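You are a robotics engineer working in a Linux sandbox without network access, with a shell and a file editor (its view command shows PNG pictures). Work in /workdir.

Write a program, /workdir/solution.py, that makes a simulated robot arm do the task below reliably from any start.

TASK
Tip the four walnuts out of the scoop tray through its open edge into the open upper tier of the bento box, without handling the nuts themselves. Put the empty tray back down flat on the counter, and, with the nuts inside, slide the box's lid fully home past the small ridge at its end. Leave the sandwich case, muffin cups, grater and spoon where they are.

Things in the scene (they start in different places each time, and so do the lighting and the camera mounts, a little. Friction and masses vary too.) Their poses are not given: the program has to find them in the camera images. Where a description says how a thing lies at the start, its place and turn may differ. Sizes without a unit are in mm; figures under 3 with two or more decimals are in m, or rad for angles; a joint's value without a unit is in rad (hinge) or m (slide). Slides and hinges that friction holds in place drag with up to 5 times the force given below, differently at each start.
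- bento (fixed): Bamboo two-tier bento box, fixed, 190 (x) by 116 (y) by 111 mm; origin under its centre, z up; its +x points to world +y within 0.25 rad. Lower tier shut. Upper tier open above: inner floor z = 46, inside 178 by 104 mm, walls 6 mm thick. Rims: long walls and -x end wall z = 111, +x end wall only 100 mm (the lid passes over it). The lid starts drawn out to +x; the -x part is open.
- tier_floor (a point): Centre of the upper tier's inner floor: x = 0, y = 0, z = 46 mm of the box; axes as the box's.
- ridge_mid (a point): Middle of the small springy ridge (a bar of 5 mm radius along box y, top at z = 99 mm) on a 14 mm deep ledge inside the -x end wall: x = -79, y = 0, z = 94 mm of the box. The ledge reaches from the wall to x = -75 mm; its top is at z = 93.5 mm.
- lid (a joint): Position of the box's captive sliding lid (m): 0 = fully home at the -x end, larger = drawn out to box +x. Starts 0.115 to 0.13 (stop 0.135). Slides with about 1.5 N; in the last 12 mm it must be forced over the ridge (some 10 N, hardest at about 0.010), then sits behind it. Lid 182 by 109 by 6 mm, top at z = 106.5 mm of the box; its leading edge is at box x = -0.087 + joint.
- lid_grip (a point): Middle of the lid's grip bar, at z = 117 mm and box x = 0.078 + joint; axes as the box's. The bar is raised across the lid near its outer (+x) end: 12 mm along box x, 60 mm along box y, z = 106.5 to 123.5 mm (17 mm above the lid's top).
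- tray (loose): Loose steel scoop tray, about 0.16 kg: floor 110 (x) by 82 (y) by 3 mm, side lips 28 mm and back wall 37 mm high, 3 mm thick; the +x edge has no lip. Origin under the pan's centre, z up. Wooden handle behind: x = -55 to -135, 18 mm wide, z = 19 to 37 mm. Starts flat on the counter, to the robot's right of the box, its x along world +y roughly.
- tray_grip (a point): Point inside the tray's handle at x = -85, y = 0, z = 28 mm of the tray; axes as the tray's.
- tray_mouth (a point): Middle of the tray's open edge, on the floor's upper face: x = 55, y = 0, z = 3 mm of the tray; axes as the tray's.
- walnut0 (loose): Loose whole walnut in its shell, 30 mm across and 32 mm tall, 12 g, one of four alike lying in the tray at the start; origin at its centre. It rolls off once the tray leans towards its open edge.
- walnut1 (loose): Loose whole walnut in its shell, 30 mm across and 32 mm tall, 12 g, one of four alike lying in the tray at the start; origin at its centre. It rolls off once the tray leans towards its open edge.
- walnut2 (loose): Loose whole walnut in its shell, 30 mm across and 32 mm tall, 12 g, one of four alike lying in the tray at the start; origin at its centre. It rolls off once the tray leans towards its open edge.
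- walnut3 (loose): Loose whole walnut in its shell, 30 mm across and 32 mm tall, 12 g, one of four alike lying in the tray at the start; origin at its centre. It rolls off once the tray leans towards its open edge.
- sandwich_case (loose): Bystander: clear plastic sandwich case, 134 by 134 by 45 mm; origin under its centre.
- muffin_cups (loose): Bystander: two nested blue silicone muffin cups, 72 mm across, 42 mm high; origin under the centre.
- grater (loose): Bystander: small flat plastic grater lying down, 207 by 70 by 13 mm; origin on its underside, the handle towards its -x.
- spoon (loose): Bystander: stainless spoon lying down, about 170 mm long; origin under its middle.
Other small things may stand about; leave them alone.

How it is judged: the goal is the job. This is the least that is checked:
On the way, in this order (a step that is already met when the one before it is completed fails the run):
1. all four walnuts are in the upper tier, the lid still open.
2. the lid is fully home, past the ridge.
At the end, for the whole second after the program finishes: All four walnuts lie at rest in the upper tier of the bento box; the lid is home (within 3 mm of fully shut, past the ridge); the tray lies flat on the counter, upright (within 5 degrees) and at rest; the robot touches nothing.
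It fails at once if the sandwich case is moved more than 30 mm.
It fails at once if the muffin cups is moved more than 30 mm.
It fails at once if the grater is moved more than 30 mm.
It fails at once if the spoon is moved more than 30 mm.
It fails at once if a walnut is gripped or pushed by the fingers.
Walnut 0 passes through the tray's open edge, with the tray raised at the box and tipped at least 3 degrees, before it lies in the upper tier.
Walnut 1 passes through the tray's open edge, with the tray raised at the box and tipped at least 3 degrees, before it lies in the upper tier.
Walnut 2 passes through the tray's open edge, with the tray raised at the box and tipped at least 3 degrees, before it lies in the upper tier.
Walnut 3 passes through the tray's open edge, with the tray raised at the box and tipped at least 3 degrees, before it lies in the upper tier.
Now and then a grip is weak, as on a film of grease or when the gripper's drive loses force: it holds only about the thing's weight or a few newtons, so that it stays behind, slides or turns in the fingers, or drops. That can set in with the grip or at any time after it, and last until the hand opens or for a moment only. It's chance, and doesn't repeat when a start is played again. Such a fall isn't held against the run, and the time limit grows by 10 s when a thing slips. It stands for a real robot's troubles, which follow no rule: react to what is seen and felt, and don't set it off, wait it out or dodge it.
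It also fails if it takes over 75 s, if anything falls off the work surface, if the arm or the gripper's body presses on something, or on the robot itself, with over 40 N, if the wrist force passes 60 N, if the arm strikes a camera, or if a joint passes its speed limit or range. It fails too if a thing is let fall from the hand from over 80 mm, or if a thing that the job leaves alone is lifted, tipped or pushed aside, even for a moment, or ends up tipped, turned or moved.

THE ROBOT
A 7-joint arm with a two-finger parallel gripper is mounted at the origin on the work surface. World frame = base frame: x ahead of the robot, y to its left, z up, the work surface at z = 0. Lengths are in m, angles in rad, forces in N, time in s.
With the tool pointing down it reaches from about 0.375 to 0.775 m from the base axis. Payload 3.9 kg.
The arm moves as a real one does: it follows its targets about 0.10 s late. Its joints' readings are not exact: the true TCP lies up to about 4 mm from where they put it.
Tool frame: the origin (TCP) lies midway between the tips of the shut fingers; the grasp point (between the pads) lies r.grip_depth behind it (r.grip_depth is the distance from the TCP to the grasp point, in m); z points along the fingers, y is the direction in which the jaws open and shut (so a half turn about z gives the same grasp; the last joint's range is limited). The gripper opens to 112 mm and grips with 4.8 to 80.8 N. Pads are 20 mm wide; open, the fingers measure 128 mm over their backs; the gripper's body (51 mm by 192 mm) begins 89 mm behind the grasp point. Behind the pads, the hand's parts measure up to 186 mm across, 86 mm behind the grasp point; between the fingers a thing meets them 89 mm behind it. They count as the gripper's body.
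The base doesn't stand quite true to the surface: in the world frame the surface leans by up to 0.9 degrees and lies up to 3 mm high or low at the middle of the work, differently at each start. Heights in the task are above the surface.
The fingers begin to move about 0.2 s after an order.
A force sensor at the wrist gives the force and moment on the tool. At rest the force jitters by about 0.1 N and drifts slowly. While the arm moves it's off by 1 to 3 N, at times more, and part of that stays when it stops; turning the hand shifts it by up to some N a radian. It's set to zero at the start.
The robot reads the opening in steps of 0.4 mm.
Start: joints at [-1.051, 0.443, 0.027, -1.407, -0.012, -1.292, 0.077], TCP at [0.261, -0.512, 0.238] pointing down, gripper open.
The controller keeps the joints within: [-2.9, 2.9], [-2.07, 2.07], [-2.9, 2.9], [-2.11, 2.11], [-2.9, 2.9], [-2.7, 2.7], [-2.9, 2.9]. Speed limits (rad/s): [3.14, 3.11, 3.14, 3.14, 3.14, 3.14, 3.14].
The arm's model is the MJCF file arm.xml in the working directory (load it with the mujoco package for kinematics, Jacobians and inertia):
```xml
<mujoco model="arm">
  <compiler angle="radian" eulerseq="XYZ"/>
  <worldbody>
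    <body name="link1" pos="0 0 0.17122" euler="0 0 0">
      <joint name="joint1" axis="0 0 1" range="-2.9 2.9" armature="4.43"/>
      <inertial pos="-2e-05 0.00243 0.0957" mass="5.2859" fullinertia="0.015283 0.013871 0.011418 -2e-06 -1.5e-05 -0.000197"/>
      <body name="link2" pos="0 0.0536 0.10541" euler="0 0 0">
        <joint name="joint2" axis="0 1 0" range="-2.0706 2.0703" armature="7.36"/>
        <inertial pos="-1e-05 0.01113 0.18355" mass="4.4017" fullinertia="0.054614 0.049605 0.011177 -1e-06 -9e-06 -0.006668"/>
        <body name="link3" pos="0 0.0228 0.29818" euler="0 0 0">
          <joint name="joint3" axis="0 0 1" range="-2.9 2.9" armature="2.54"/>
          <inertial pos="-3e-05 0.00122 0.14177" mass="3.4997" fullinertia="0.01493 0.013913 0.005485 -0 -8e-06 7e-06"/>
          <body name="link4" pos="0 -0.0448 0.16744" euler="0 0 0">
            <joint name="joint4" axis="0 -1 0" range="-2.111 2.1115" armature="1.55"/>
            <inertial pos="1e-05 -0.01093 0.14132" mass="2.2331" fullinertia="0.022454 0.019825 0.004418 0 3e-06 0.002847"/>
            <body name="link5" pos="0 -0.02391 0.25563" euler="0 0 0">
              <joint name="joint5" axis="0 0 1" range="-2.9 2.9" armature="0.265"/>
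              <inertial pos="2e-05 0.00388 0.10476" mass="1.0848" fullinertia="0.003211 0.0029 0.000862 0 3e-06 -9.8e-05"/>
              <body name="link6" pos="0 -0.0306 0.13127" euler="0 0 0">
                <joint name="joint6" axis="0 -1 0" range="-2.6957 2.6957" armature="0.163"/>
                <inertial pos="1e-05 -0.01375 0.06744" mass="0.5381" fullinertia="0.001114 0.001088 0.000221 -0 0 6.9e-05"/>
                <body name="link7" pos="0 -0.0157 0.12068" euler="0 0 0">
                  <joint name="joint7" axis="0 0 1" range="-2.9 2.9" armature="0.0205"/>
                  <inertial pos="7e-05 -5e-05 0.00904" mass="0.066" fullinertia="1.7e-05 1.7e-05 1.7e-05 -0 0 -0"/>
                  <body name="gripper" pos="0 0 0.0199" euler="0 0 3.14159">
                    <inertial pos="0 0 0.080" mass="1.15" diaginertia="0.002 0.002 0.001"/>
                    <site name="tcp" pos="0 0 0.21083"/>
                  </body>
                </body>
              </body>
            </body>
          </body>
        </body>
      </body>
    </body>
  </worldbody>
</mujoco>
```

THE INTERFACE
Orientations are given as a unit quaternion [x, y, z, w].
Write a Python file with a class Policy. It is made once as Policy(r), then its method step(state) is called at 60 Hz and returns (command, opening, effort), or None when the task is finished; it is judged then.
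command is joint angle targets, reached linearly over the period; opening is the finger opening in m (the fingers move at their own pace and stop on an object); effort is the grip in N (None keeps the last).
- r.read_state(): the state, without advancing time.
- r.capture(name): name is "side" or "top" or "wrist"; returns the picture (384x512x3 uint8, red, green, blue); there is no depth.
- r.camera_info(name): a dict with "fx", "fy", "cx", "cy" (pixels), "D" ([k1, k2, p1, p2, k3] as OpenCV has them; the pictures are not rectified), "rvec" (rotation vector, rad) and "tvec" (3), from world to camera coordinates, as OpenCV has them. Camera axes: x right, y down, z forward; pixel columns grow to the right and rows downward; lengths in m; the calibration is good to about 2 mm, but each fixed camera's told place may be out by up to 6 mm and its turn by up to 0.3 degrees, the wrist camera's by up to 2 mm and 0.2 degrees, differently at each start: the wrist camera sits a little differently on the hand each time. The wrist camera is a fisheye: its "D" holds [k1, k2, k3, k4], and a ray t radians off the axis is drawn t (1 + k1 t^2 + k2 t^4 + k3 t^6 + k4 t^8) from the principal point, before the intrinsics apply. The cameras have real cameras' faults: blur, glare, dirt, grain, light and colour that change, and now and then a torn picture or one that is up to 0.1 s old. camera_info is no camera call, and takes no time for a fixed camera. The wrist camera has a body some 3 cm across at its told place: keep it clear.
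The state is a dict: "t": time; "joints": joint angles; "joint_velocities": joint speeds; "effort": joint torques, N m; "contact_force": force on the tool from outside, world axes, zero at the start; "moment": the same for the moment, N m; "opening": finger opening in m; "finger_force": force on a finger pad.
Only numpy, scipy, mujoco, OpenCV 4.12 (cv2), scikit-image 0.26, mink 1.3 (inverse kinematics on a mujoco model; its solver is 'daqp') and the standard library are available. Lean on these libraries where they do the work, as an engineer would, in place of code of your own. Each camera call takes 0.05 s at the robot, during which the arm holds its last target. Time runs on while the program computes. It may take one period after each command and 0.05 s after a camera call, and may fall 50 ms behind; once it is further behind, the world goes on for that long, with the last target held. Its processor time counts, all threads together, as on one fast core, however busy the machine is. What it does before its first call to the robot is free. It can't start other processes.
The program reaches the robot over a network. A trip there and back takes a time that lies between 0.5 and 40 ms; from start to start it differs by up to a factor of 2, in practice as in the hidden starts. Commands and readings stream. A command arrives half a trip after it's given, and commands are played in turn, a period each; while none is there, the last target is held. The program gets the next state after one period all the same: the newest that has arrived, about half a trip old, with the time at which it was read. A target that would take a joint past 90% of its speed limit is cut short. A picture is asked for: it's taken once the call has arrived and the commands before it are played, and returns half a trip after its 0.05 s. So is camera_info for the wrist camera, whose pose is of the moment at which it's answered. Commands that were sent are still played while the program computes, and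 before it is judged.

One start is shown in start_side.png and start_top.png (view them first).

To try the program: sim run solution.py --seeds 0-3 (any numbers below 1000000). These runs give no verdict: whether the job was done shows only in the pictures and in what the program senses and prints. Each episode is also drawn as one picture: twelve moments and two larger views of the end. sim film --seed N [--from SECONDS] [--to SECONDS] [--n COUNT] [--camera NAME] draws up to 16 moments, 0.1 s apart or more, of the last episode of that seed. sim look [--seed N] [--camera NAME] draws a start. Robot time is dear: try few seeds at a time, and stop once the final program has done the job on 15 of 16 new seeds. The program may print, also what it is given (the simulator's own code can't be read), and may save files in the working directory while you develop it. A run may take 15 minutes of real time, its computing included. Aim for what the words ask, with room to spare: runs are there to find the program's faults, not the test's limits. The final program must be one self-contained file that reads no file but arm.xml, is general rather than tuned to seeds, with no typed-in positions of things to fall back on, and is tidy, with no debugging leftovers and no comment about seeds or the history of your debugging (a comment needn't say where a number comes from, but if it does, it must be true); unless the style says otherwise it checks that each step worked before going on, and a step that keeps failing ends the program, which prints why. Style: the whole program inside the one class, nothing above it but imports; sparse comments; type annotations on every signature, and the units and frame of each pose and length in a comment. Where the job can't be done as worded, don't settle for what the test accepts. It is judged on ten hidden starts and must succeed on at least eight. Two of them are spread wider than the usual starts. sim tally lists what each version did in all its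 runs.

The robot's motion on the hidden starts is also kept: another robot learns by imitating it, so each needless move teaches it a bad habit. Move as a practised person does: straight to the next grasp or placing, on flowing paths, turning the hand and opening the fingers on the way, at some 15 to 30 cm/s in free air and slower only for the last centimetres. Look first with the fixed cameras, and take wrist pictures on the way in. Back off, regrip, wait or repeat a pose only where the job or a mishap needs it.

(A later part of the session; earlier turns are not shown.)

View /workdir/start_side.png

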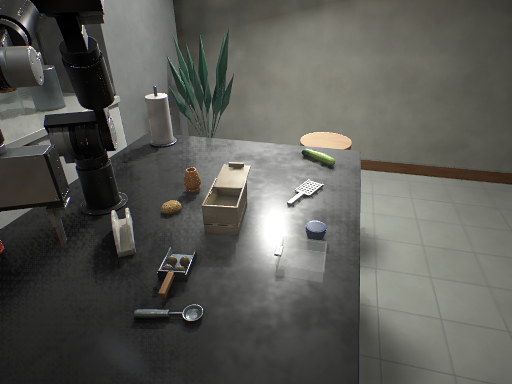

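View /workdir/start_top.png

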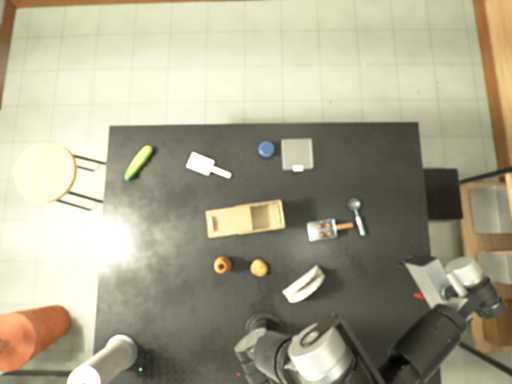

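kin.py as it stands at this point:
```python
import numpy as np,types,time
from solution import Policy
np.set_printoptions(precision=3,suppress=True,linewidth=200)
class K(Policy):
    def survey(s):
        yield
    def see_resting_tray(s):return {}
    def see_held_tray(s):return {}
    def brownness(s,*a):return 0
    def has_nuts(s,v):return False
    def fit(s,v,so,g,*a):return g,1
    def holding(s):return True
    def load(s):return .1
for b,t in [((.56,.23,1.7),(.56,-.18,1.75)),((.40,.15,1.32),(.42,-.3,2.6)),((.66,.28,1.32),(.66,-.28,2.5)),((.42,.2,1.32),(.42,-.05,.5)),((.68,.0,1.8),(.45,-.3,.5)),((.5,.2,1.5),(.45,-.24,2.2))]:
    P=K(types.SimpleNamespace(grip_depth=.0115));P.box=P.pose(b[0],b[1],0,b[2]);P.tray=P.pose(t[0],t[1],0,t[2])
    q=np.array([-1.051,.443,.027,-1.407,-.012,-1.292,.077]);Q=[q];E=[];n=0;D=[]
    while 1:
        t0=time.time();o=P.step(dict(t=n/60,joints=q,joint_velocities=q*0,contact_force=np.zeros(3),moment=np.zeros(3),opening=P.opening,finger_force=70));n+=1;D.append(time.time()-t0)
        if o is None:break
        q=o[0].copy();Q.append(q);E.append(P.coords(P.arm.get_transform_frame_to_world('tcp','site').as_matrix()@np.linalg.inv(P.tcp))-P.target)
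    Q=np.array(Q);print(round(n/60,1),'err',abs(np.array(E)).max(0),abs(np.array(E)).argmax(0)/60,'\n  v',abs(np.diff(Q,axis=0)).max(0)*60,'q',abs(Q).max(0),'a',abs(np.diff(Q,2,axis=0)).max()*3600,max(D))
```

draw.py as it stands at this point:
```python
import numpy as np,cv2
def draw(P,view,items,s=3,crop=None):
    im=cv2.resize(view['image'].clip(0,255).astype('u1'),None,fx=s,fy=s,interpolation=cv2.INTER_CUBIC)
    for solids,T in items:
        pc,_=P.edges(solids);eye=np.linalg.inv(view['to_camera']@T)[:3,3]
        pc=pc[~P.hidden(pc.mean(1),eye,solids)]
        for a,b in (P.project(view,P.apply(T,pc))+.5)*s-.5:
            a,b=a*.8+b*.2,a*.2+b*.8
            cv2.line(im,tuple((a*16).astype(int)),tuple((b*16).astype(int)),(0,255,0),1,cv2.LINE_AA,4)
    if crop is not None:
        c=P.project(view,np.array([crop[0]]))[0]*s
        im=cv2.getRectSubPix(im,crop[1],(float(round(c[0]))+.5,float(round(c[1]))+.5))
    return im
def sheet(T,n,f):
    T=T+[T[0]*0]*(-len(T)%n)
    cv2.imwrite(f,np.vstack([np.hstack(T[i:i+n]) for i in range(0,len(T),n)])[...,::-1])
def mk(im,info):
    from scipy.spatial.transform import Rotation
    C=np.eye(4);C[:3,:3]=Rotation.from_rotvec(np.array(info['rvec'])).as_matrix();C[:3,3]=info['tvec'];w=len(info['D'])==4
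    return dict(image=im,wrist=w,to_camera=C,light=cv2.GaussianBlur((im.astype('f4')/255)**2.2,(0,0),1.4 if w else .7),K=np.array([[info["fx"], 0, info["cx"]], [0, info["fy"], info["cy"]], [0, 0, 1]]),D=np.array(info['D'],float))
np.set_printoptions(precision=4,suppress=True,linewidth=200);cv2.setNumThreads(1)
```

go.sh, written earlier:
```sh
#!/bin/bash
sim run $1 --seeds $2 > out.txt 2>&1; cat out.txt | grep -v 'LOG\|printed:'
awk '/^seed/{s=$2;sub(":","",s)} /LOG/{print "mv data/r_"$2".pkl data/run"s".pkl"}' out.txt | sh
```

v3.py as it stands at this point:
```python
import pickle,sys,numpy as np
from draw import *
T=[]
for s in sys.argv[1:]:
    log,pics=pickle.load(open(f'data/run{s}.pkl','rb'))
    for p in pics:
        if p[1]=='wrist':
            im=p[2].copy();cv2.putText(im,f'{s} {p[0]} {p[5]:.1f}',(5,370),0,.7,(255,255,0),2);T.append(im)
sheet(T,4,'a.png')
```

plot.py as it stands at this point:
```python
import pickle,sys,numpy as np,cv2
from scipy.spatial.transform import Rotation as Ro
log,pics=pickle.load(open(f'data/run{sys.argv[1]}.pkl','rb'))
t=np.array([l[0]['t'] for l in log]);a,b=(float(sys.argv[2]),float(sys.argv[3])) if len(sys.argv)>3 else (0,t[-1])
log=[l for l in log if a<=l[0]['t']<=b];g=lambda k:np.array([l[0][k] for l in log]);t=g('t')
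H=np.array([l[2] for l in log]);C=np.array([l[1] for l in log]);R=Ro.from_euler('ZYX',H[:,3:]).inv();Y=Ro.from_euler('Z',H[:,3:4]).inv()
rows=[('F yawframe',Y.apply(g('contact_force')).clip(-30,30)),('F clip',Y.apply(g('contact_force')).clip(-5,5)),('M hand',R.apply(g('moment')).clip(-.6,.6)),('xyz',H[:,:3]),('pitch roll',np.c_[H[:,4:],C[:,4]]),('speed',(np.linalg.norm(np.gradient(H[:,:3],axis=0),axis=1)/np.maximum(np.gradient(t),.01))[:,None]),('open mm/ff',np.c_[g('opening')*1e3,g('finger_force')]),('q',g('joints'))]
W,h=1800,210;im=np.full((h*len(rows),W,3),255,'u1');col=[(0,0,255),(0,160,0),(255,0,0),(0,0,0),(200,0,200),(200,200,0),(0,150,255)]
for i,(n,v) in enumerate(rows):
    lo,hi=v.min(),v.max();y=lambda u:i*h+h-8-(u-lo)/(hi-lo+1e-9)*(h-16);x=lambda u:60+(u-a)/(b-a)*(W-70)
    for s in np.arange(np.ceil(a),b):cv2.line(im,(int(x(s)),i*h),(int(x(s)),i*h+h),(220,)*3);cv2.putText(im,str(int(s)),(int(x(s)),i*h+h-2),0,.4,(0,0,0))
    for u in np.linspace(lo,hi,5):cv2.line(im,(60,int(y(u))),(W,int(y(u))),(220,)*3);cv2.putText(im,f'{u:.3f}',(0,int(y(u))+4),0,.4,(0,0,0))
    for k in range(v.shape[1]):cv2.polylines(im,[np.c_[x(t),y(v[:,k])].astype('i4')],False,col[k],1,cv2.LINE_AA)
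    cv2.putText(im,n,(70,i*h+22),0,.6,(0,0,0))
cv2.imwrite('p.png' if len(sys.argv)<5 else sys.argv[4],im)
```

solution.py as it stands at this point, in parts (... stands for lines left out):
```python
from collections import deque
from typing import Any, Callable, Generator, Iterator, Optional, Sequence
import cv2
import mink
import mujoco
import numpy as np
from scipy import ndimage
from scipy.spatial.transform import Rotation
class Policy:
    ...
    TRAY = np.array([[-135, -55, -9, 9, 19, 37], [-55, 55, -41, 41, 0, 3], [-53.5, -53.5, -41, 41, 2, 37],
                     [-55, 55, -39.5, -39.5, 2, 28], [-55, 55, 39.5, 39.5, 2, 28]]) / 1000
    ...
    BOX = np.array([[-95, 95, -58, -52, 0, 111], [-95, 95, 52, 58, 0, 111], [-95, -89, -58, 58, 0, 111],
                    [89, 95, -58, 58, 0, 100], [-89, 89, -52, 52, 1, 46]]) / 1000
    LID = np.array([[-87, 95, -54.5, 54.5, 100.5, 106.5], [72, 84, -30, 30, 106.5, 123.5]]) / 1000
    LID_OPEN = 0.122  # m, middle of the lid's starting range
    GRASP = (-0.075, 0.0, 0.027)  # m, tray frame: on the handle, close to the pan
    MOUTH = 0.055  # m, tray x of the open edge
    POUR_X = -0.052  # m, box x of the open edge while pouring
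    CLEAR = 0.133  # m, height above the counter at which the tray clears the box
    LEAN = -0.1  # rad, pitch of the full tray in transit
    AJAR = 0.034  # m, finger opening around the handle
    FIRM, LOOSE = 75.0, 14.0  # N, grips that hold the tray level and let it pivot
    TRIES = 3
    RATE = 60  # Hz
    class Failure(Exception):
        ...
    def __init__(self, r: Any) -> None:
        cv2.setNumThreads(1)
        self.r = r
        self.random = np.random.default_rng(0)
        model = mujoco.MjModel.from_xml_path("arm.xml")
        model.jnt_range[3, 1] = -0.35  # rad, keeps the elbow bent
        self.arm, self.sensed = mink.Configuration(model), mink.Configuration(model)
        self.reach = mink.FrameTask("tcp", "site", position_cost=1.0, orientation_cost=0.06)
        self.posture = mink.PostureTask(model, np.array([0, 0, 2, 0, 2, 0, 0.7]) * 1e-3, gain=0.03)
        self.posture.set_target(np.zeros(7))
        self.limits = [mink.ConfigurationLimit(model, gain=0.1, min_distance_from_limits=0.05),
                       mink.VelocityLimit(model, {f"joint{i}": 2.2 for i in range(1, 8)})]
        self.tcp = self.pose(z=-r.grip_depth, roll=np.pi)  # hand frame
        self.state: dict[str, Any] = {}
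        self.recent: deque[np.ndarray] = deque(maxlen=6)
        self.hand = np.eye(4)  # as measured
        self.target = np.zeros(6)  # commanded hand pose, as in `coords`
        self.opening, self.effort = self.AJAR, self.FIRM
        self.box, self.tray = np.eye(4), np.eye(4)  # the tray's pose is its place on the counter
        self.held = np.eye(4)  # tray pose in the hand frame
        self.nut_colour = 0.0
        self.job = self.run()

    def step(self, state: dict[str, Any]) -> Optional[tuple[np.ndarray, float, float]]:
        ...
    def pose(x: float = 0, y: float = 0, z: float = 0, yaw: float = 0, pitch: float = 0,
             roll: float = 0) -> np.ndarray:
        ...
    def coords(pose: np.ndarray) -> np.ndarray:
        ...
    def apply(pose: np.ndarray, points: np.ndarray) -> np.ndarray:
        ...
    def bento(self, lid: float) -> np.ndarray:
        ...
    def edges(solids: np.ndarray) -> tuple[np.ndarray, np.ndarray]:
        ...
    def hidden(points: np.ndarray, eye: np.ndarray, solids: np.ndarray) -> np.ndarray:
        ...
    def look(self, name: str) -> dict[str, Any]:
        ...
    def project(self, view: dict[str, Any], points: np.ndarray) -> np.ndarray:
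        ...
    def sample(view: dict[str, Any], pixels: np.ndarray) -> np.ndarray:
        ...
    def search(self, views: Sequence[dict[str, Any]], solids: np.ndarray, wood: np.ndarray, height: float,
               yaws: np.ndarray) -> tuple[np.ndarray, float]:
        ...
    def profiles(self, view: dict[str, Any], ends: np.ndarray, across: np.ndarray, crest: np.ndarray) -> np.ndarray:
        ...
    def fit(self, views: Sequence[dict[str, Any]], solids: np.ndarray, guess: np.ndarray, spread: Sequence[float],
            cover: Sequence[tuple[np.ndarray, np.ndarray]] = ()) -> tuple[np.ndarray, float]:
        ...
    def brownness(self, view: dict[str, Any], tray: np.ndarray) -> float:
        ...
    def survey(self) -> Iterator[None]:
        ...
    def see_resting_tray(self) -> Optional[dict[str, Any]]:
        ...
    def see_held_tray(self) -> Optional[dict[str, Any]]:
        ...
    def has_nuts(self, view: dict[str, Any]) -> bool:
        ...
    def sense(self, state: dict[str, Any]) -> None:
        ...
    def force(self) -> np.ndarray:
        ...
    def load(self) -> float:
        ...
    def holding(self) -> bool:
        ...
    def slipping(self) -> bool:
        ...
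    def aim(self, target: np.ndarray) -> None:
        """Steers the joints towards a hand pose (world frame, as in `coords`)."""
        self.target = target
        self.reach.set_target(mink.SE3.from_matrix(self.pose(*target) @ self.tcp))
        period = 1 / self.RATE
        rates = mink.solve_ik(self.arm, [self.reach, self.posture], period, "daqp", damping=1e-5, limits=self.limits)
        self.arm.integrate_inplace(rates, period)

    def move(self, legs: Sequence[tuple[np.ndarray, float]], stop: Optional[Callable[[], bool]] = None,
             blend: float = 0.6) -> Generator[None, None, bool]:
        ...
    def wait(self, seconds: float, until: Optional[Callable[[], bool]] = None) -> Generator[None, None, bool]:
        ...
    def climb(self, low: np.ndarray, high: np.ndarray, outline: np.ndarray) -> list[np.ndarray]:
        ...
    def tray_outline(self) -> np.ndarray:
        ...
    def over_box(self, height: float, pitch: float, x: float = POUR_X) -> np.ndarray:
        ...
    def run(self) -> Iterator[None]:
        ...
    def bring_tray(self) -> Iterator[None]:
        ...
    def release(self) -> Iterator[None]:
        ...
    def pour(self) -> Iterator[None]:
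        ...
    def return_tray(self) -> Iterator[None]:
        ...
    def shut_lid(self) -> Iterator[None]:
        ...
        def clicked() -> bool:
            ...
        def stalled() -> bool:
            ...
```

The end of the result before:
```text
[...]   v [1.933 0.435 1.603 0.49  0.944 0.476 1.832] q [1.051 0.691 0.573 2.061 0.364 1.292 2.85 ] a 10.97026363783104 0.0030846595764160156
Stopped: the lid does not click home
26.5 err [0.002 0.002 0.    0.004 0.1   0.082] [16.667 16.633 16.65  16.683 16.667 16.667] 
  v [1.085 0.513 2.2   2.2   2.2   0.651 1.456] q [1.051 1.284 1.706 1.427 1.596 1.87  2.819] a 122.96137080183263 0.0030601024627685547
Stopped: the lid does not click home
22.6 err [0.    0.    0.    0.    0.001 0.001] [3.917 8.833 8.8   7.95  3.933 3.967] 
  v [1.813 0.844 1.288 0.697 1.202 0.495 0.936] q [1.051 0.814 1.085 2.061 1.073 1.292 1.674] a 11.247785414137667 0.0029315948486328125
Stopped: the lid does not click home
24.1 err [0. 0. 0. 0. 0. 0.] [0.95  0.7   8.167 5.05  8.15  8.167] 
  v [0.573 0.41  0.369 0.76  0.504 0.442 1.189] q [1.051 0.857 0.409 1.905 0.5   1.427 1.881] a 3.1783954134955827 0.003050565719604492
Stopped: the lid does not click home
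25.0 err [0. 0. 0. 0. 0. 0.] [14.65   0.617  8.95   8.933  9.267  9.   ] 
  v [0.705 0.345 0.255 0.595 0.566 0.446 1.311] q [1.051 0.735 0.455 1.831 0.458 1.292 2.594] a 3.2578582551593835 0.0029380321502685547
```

```bash
cd /workdir; sed -i 's/damping=1e-5/damping=2e-3/; s/orientation_cost=0.06/orientation_cost=0.1/; s/np.array(\[0, 0, 2, 0, 2, 0, 0.7\]) \* 1e-3, gain=0.03/np.array([0, 0, 0.015, 0, 0.01, 0, 0.005]), gain=0.03/' solution.py; python kin.py | grep -v Stopped; cat solution.py devtail.py > dev.py; ./go.sh dev.py 3-6
```

```text
24.5 err [0.    0.    0.    0.004 0.006 0.003] [ 0.617 14.3    4.233  1.683  8.733 14.3  ] 
  v [0.572 0.322 0.359 0.554 0.597 0.369 1.131] q [1.051 0.77  0.592 1.678 0.639 1.335 1.944] a 2.830251869301158 0.0030870437622070312
25.3 err [0.002 0.001 0.001 0.019 0.022 0.042] [ 6.3    6.217  6.267 10.8    6.15   6.3  ] 
  v [1.691 0.453 1.447 0.499 0.947 0.473 1.863] q [1.051 0.692 0.694 2.061 0.471 1.292 2.85 ] a 6.429250832195166 0.002849578857421875
26.5 err [0.005 0.003 0.001 0.006 0.115 0.096] [16.6   16.617 16.55  16.533 16.617 16.583] 
  v [0.57  0.486 1.165 1.356 1.097 0.702 1.411] q [1.051 1.189 1.107 1.455 1.012 1.76  2.731] a 5.585281912422024 0.003191709518432617
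22.6 err [0.002 0.001 0.001 0.002 0.03  0.033] [1.767 1.6   1.667 2.067 1.683 1.717] 
  v [1.621 0.502 1.062 0.704 0.654 0.514 0.665] q [1.139 0.836 1.058 2.061 0.893 1.292 1.62 ] a 7.660486578634407 0.002444744110107422
24.1 err [0.    0.    0.    0.004 0.006 0.007] [5.15  8.183 6.833 0.617 8.183 5.117] 
  v [0.485 0.406 0.325 0.71  0.542 0.439 1.162] q [1.051 0.848 0.655 1.933 0.747 1.445 1.775] a 3.0773612832383 0.0027055740356445312
25.0 err [0.    0.    0.    0.004 0.009 0.003] [ 0.633  9.35  12.117  9.4    9.333 10.267] 
  v [0.617 0.345 0.327 0.579 0.584 0.53  1.285] q [1.051 0.711 0.631 1.89  0.566 1.338 2.483] a 3.2010648764530534 0.002915620803833008
seed 3: ran (20.38 s, 0.4 s of it while the program computed)
  peaks (forces smoothed over 0.04 s; joint_speed as a share of its limit): {'wrist_N': 31.95, 'joint_speed': 0.38}
    search 0.73 search 0.81 brown 0.82 brown 0.25 Done: tray emptied into the box and put back, lid home.
    {'bring_tray': 0.0, 'pour': 7.1, 'return_tray': 9.2, 'shut_lid': 12.6}
    0.0 side box  0.29 2 [ 0.4423  0.195  -0.      1.5696  0.    ] d [ 3. -0. -0. -1.  0.]
    0.0 side tray 0.35 2 [ 0.5121 -0.216  -0.      1.7654 -0.    ] d [  3.  -3.  -0. -39.  -0.]
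    3.0 wrist tray 0.54 1 [ 0.5033 -0.2128 -0.0036  1.7455 -0.    ] d [  5.   8.  -4. -20.   0.]
    7.1 wrist tray 0.61 2 [ 0.4437  0.0895  0.1374  1.5614 -0.0596] d [  3.  -0.   0. -10.  -7.]
    7.1 wrist box  0.00 2 [ 0.4423  0.195  -0.      1.5696  0.    ] d [ 0.  0.  0. -0.  0.]
    9.2 wrist tray 0.63 1 [0.4417 0.0906 0.1349 1.566  0.4931] d [-4.  1. -2. -1. -6.]
    12.6 wrist tray 0.52 1 [ 0.5036 -0.2136 -0.0031  1.7484 -0.    ] d [-1. -0.  1.  3.  0.]
seed 4: ran (19.9 s, 0.42 s of it while the program computed)
  peaks (forces smoothed over 0.04 s; joint_speed as a share of its limit): {'wrist_N': 25.13, 'joint_speed': 0.31}
    search 0.70 search 0.70 brown 0.92 brown 0.27 Done: tray emptied into the box and put back, lid home.
    {'bring_tray': 0.0, 'pour': 7.4, 'return_tray': 9.4, 'shut_lid': 12.6}
    0.0 side box  0.26 2 [ 0.448   0.2035 -0.      1.3426  0.    ] d [  3.   3.  -0. -18.   0.]
    0.0 side tray 0.28 2 [ 0.6106 -0.0105  0.      1.9681 -0.    ] d [ -2.  -8.   0. -69.  -0.]
    3.5 wrist tray 0.55 1 [ 0.6121 -0.0142 -0.0003  1.9588 -0.    ] d [-4. -0. -0. -9. -0.]
    7.4 wrist tray 0.60 2 [ 0.4266  0.0994  0.1408  1.3269 -0.0338] d [  1.   0.   2. -22.  18.]
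    7.4 wrist box  0.31 2 [0.4585 0.201  0.0007 1.3413 0.    ] d [ -0. -11.   1.  -1.   0.]
    9.4 wrist tray 0.55 1 [0.4353 0.1026 0.1332 1.3504 0.5029] d [-1. -0. -3.  6.  5.]
    12.6 wrist tray 0.52 1 [ 0.6127 -0.0149  0.001   1.9747 -0.    ] d [-1. -0.  1. 16.  0.]
seed 5: ran (19.02 s, 0.39 s of it while the program computed)
  peaks (forces smoothed over 0.04 s; joint_speed as a share of its limit): {'wrist_N': 38.12, 'joint_speed': 0.26}
    search 0.61 search 0.65 brown 0.98 brown 0.28 Done: tray emptied into the box and put back, lid home.
    {'bring_tray': 0.0, 'pour': 6.3, 'return_tray': 8.2, 'shut_lid': 11.1}
    0.0 side box  0.29 2 [ 0.6453  0.0446 -0.      1.4448  0.    ] d [ 1. -3. -0. 14.  0.]
    0.0 side tray 0.28 2 [ 0.5225 -0.2013  0.      0.6968  0.    ] d [ 2.  2.  0. 59.  0.]
    2.6 wrist tray 0.56 1 [ 0.5228 -0.2019 -0.0071  0.693   0.    ] d [-0. -1. -7. -4.  0.]
    6.3 wrist tray 0.48 2 [ 0.632  -0.0608  0.136   1.4347  0.0213] d [ 3. -1. -3.  0. 73.]
    6.3 wrist box  0.28 2 [ 0.6504  0.058  -0.0012  1.4443  0.    ] d [14. -3. -1. -1.  0.]
    8.2 wrist tray 0.48 1 [ 0.6379 -0.0465  0.135   1.4284  0.5077] d [ -4.  -0.  -1. -12.   5.]
    11.1 wrist tray 0.54 1 [ 0.5237 -0.2028 -0.0064  0.6934  0.    ] d [ 0. -1.  1.  0.  0.]
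seed 6: ran (18.52 s, 0.38 s of it while the program computed)
  peaks (forces smoothed over 0.04 s; joint_speed as a share of its limit): {'wrist_N': 24.04, 'joint_speed': 0.35}
    search 0.79 search 0.59 brown 0.77 brown 0.24 Done: tray emptied into the box and put back, lid home.
    {'bring_tray': 0.0, 'pour': 6.5, 'return_tray': 8.5, 'shut_lid': 11.5}
    0.0 side box  0.30 2 [ 0.6386  0.0455  0.      1.482  -0.    ] d [  1.   3.   0. -19.  -0.]
    0.0 side tray 0.26 2 [ 0.4713 -0.0441 -0.      1.7757 -0.    ] d [ -4.  -0.  -0. -28.  -0.]
    3.0 wrist tray 0.52 1 [ 0.4708 -0.048   0.0018  1.7463 -0.    ] d [ -4.   1.   2. -29.  -0.]
    6.5 wrist tray 0.52 2 [ 0.6293 -0.0617  0.1385  1.4657 -0.0596] d [ -1.  -2.   1. -17.  -3.]
    6.5 wrist box  0.25 2 [ 0.6387  0.0369  0.0005  1.4785 -0.    ] d [-9. -1.  0. -4.  0.]
    8.5 wrist tray 0.42 1 [ 0.6281 -0.0661  0.1321  1.4809  0.4906] d [ -1.   1.  -4.   3. -11.]
    11.5 wrist tray 0.48 1 [ 0.4707 -0.0463  0.0023  1.7498 -0.    ] d [ 2. -0.  1.  3.  0.]
seed 3 drawn, picture: /workdir/pics/film_22_3.png
seed 4 drawn, picture: /workdir/pics/film_22_4.png
seed 5 drawn, picture: /workdir/pics/film_22_5.png
seed 6 drawn, picture: /workdir/pics/film_22_6.png
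4 run
```

```bash
cd /workdir; cat > v3.py <<'E'
import pickle,sys,numpy as np,types
from draw import *
from solution import Policy
P=Policy(types.SimpleNamespace(grip_depth=.0115));T=[]
for s in sys.argv[1:]:
    log,pics=pickle.load(open(f'data/run{s}.pkl','rb'))
    for p in pics:
        if p[1]=='wrist':
            F=p[6] if len(p[6])<4 else [max(p[6],key=lambda f:f[2])]
            im=draw(P,mk(p[2],p[3]),[f[:2] for f in F],1.5)[:420,170:670].copy();cv2.putText(im,f'{s} {p[0]} {p[5]:.1f}',(5,410),0,.6,(255,255,0),2);T.append(im)
sheet(T,4,'a.png')
E
python v3.py 3 4 5 6; sed -i "s/('M hand',R.apply(g('moment')).clip(-.6,.6))/('load',np.array([[l[3]] for l in log]).clip(-.1,.3))/" plot.py; python plot.py 5
```

View /workdir/a.png

View /workdir/p.png

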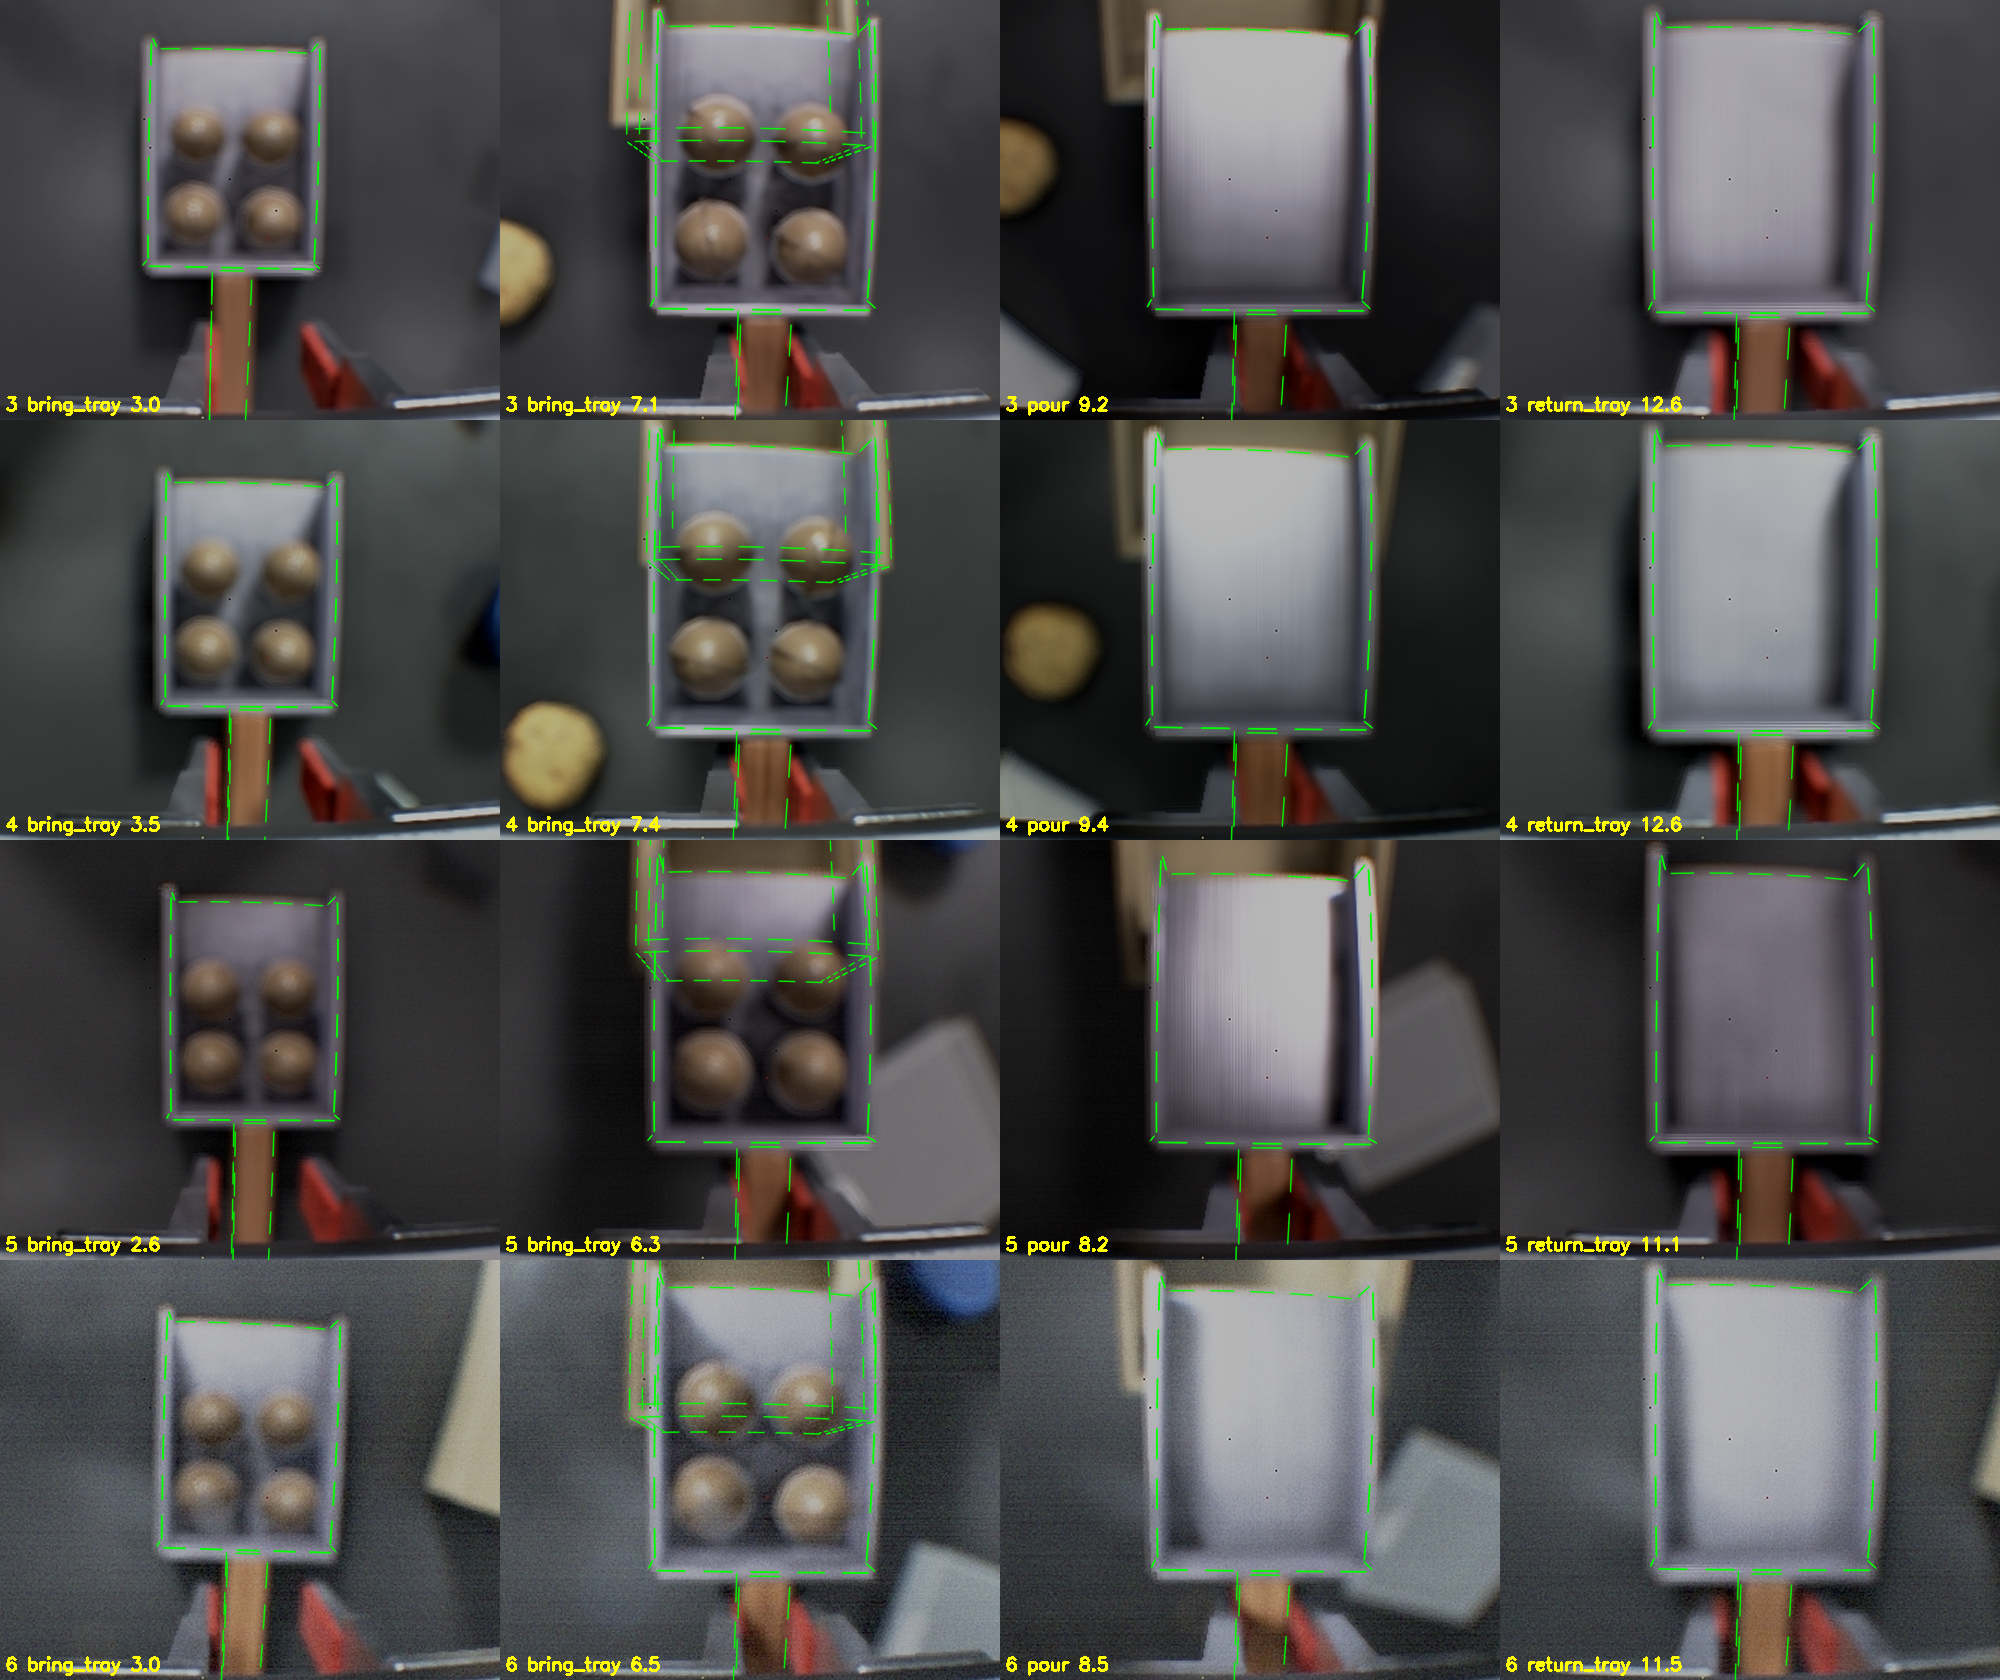

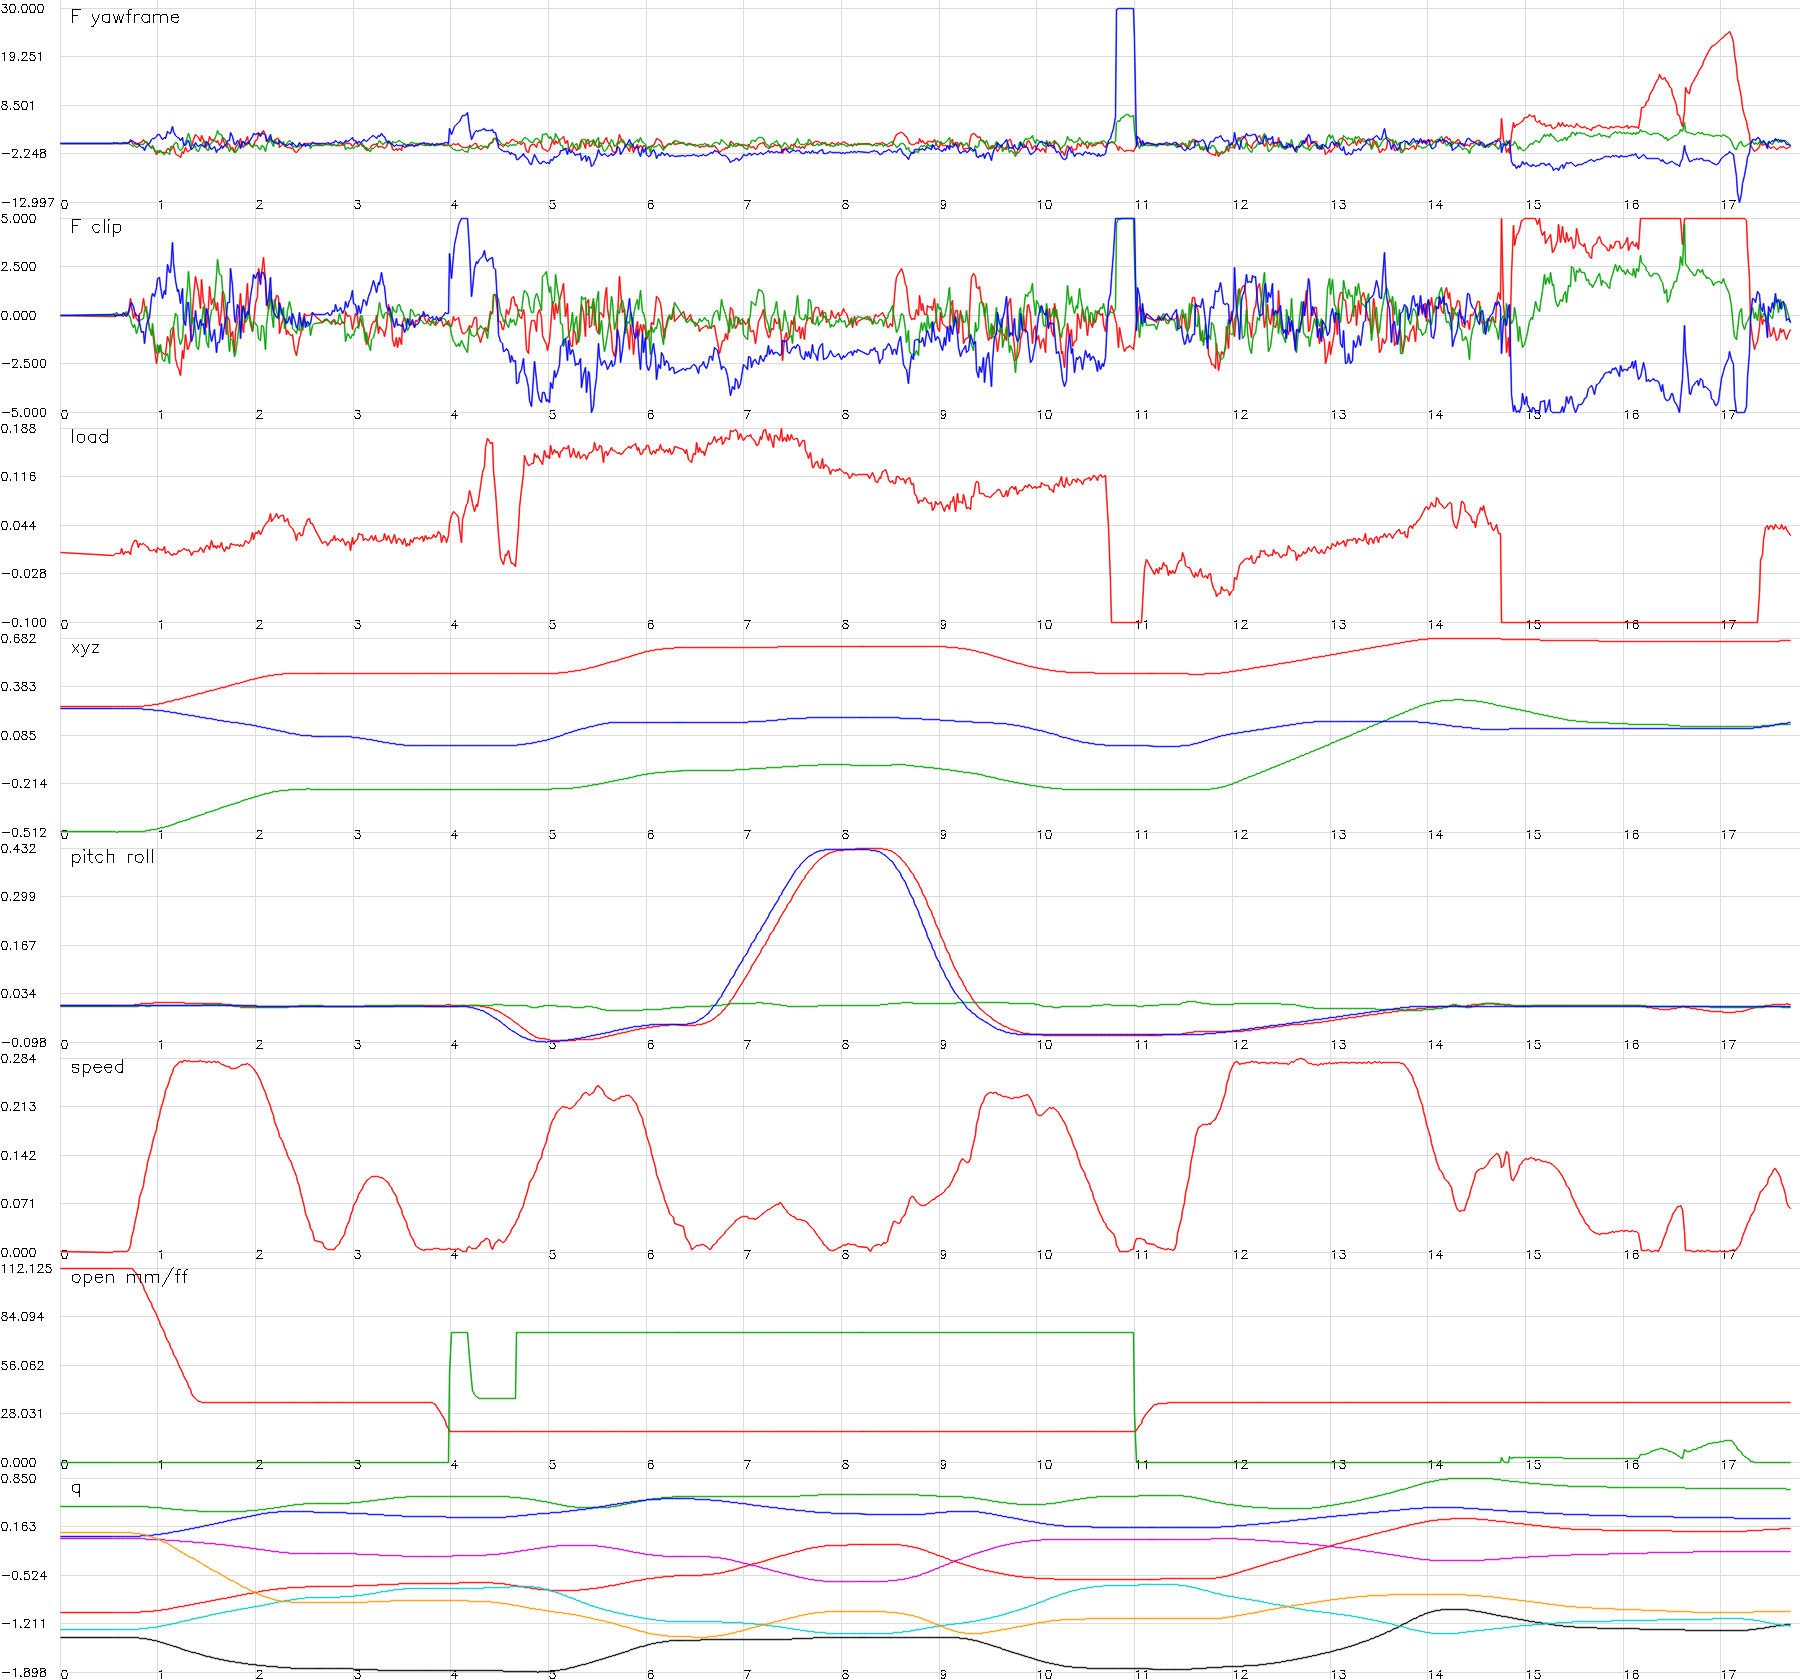

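```bash
cd /workdir; cat > drop.py <<'E'
import mujoco,numpy as np
from scipy.spatial.transform import Rotation as Ro
B=np.array([[-135,-55,-9,9,19,37],[-55,55,-41,41,0,3],[-55,-52,-41,41,0,37],[-55,55,-41,-38,0,28],[-55,55,38,41,0,28]])/1e3
f=lambda v:' '.join(map(str,v))
def run(k,h,dur):
    g=''.join(f'<geom type="box" pos="{f((b[::2]+b[1::2])/2)}" size="{f((b[1::2]-b[::2])/2)}" density="{2700 if i else 500}" friction=".5"/>' for i,b in enumerate(B))
    pads=''.join(f'<body pos="-.075 {s*.0131} {h+.027}" euler="0 -17 0"><joint name="j{s}" type="slide" axis="0 {-s} 0" damping="50" armature="1"/><geom type="box" size=".01 .004 .016" pos="0 0 .0045" priority="1" solref=".004 1"/></body>' for s in(1,-1))
    m=mujoco.MjModel.from_xml_string(f'<mujoco><option timestep=".001" cone="elliptic" impratio="10" noslip_iterations="3"/><worldbody><geom type="plane" size="1 1 1" friction=".5"/><body pos="0 0 {h}"><freejoint/>{g}</body>{pads}</worldbody><actuator><motor joint="j1"/><motor joint="j-1"/></actuator></mujoco>');d=mujoco.MjData(m)
    d.ctrl=10;m.opt.gravity[2]=0;mujoco.mj_step(m,d,200);m.opt.gravity[2]=-9.81;m.geom_friction[-2:,0]=k*1.57/20
    mujoco.mj_step(m,d,dur);m.geom_friction[-2:,0]=3;mujoco.mj_step(m,d,1500)
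    R=d.xmat[1].reshape(3,3);gp=R.T@(np.array([-.075,0,h+.027])-d.xpos[1])
    return 'held p=%.2f x=%.0f'%(np.arctan2(-R[2,0],R[0,0]),gp[0]*1e3) if abs(gp[2]-.028)<.025 and gp[0]>-.15 else 'drop up=%.1f'%R[2,2]
for k in(.5,.8,1,1.2,1.5,2,3,5):print(k,[run(k,h,d) for h in(.133,.08) for d in(400,2500)])
E
python drop.py; for s in 3 4 6; do python - <<E
import pickle,numpy as np
log,p=pickle.load(open('data/run$s.pkl','rb'))
for ph in ['bring_tray','pour','return_tray','shut_lid']:
    print(ph,np.round(np.max([np.abs(l[0]['contact_force']) for l in log if l[4]==ph],0),1),end=' ')
print()
E
done
```

```text
0.5 ['drop up=1.0', 'drop up=1.0', 'drop up=1.0', 'drop up=1.0']
0.8 ['drop up=1.0', 'drop up=1.0', 'held p=0.50 x=-76', 'held p=0.50 x=-76']
1 ['drop up=1.0', 'drop up=1.0', 'held p=0.58 x=-77', 'held p=0.58 x=-77']
1.2 ['held p=1.23 x=-99', 'held p=1.23 x=-99', 'held p=0.62 x=-77', 'held p=0.62 x=-77']
1.5 ['held p=1.58 x=-104', 'held p=1.55 x=-104', 'held p=0.66 x=-76', 'held p=0.66 x=-76']
2 ['held p=1.42 x=-89', 'held p=1.41 x=-89', 'held p=0.68 x=-76', 'held p=0.68 x=-76']
3 ['held p=0.79 x=-77', 'held p=0.79 x=-77', 'held p=0.68 x=-76', 'held p=0.68 x=-76']
5 ['held p=0.01 x=-75', 'held p=0.01 x=-75', 'held p=0.01 x=-75', 'held p=0.01 x=-75']
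bring_tray [ 2.8  3.5 10.8] pour [1.3 1.9 3.2] return_tray [2.4 2.3 8.6] shut_lid [ 5.  29.9 18.6] 
bring_tray [2.8 5.  7. ] pour [2.  1.4 3.4] return_tray [ 2.9  2.5 25.4] shut_lid [ 6.4 21.  14.7] 
bring_tray [ 3.8  2.4 10.7] pour [1.6 1.8 3.7] return_tray [2.2 2.2 7.2] shut_lid [ 3.9 24.1 11.6]
```

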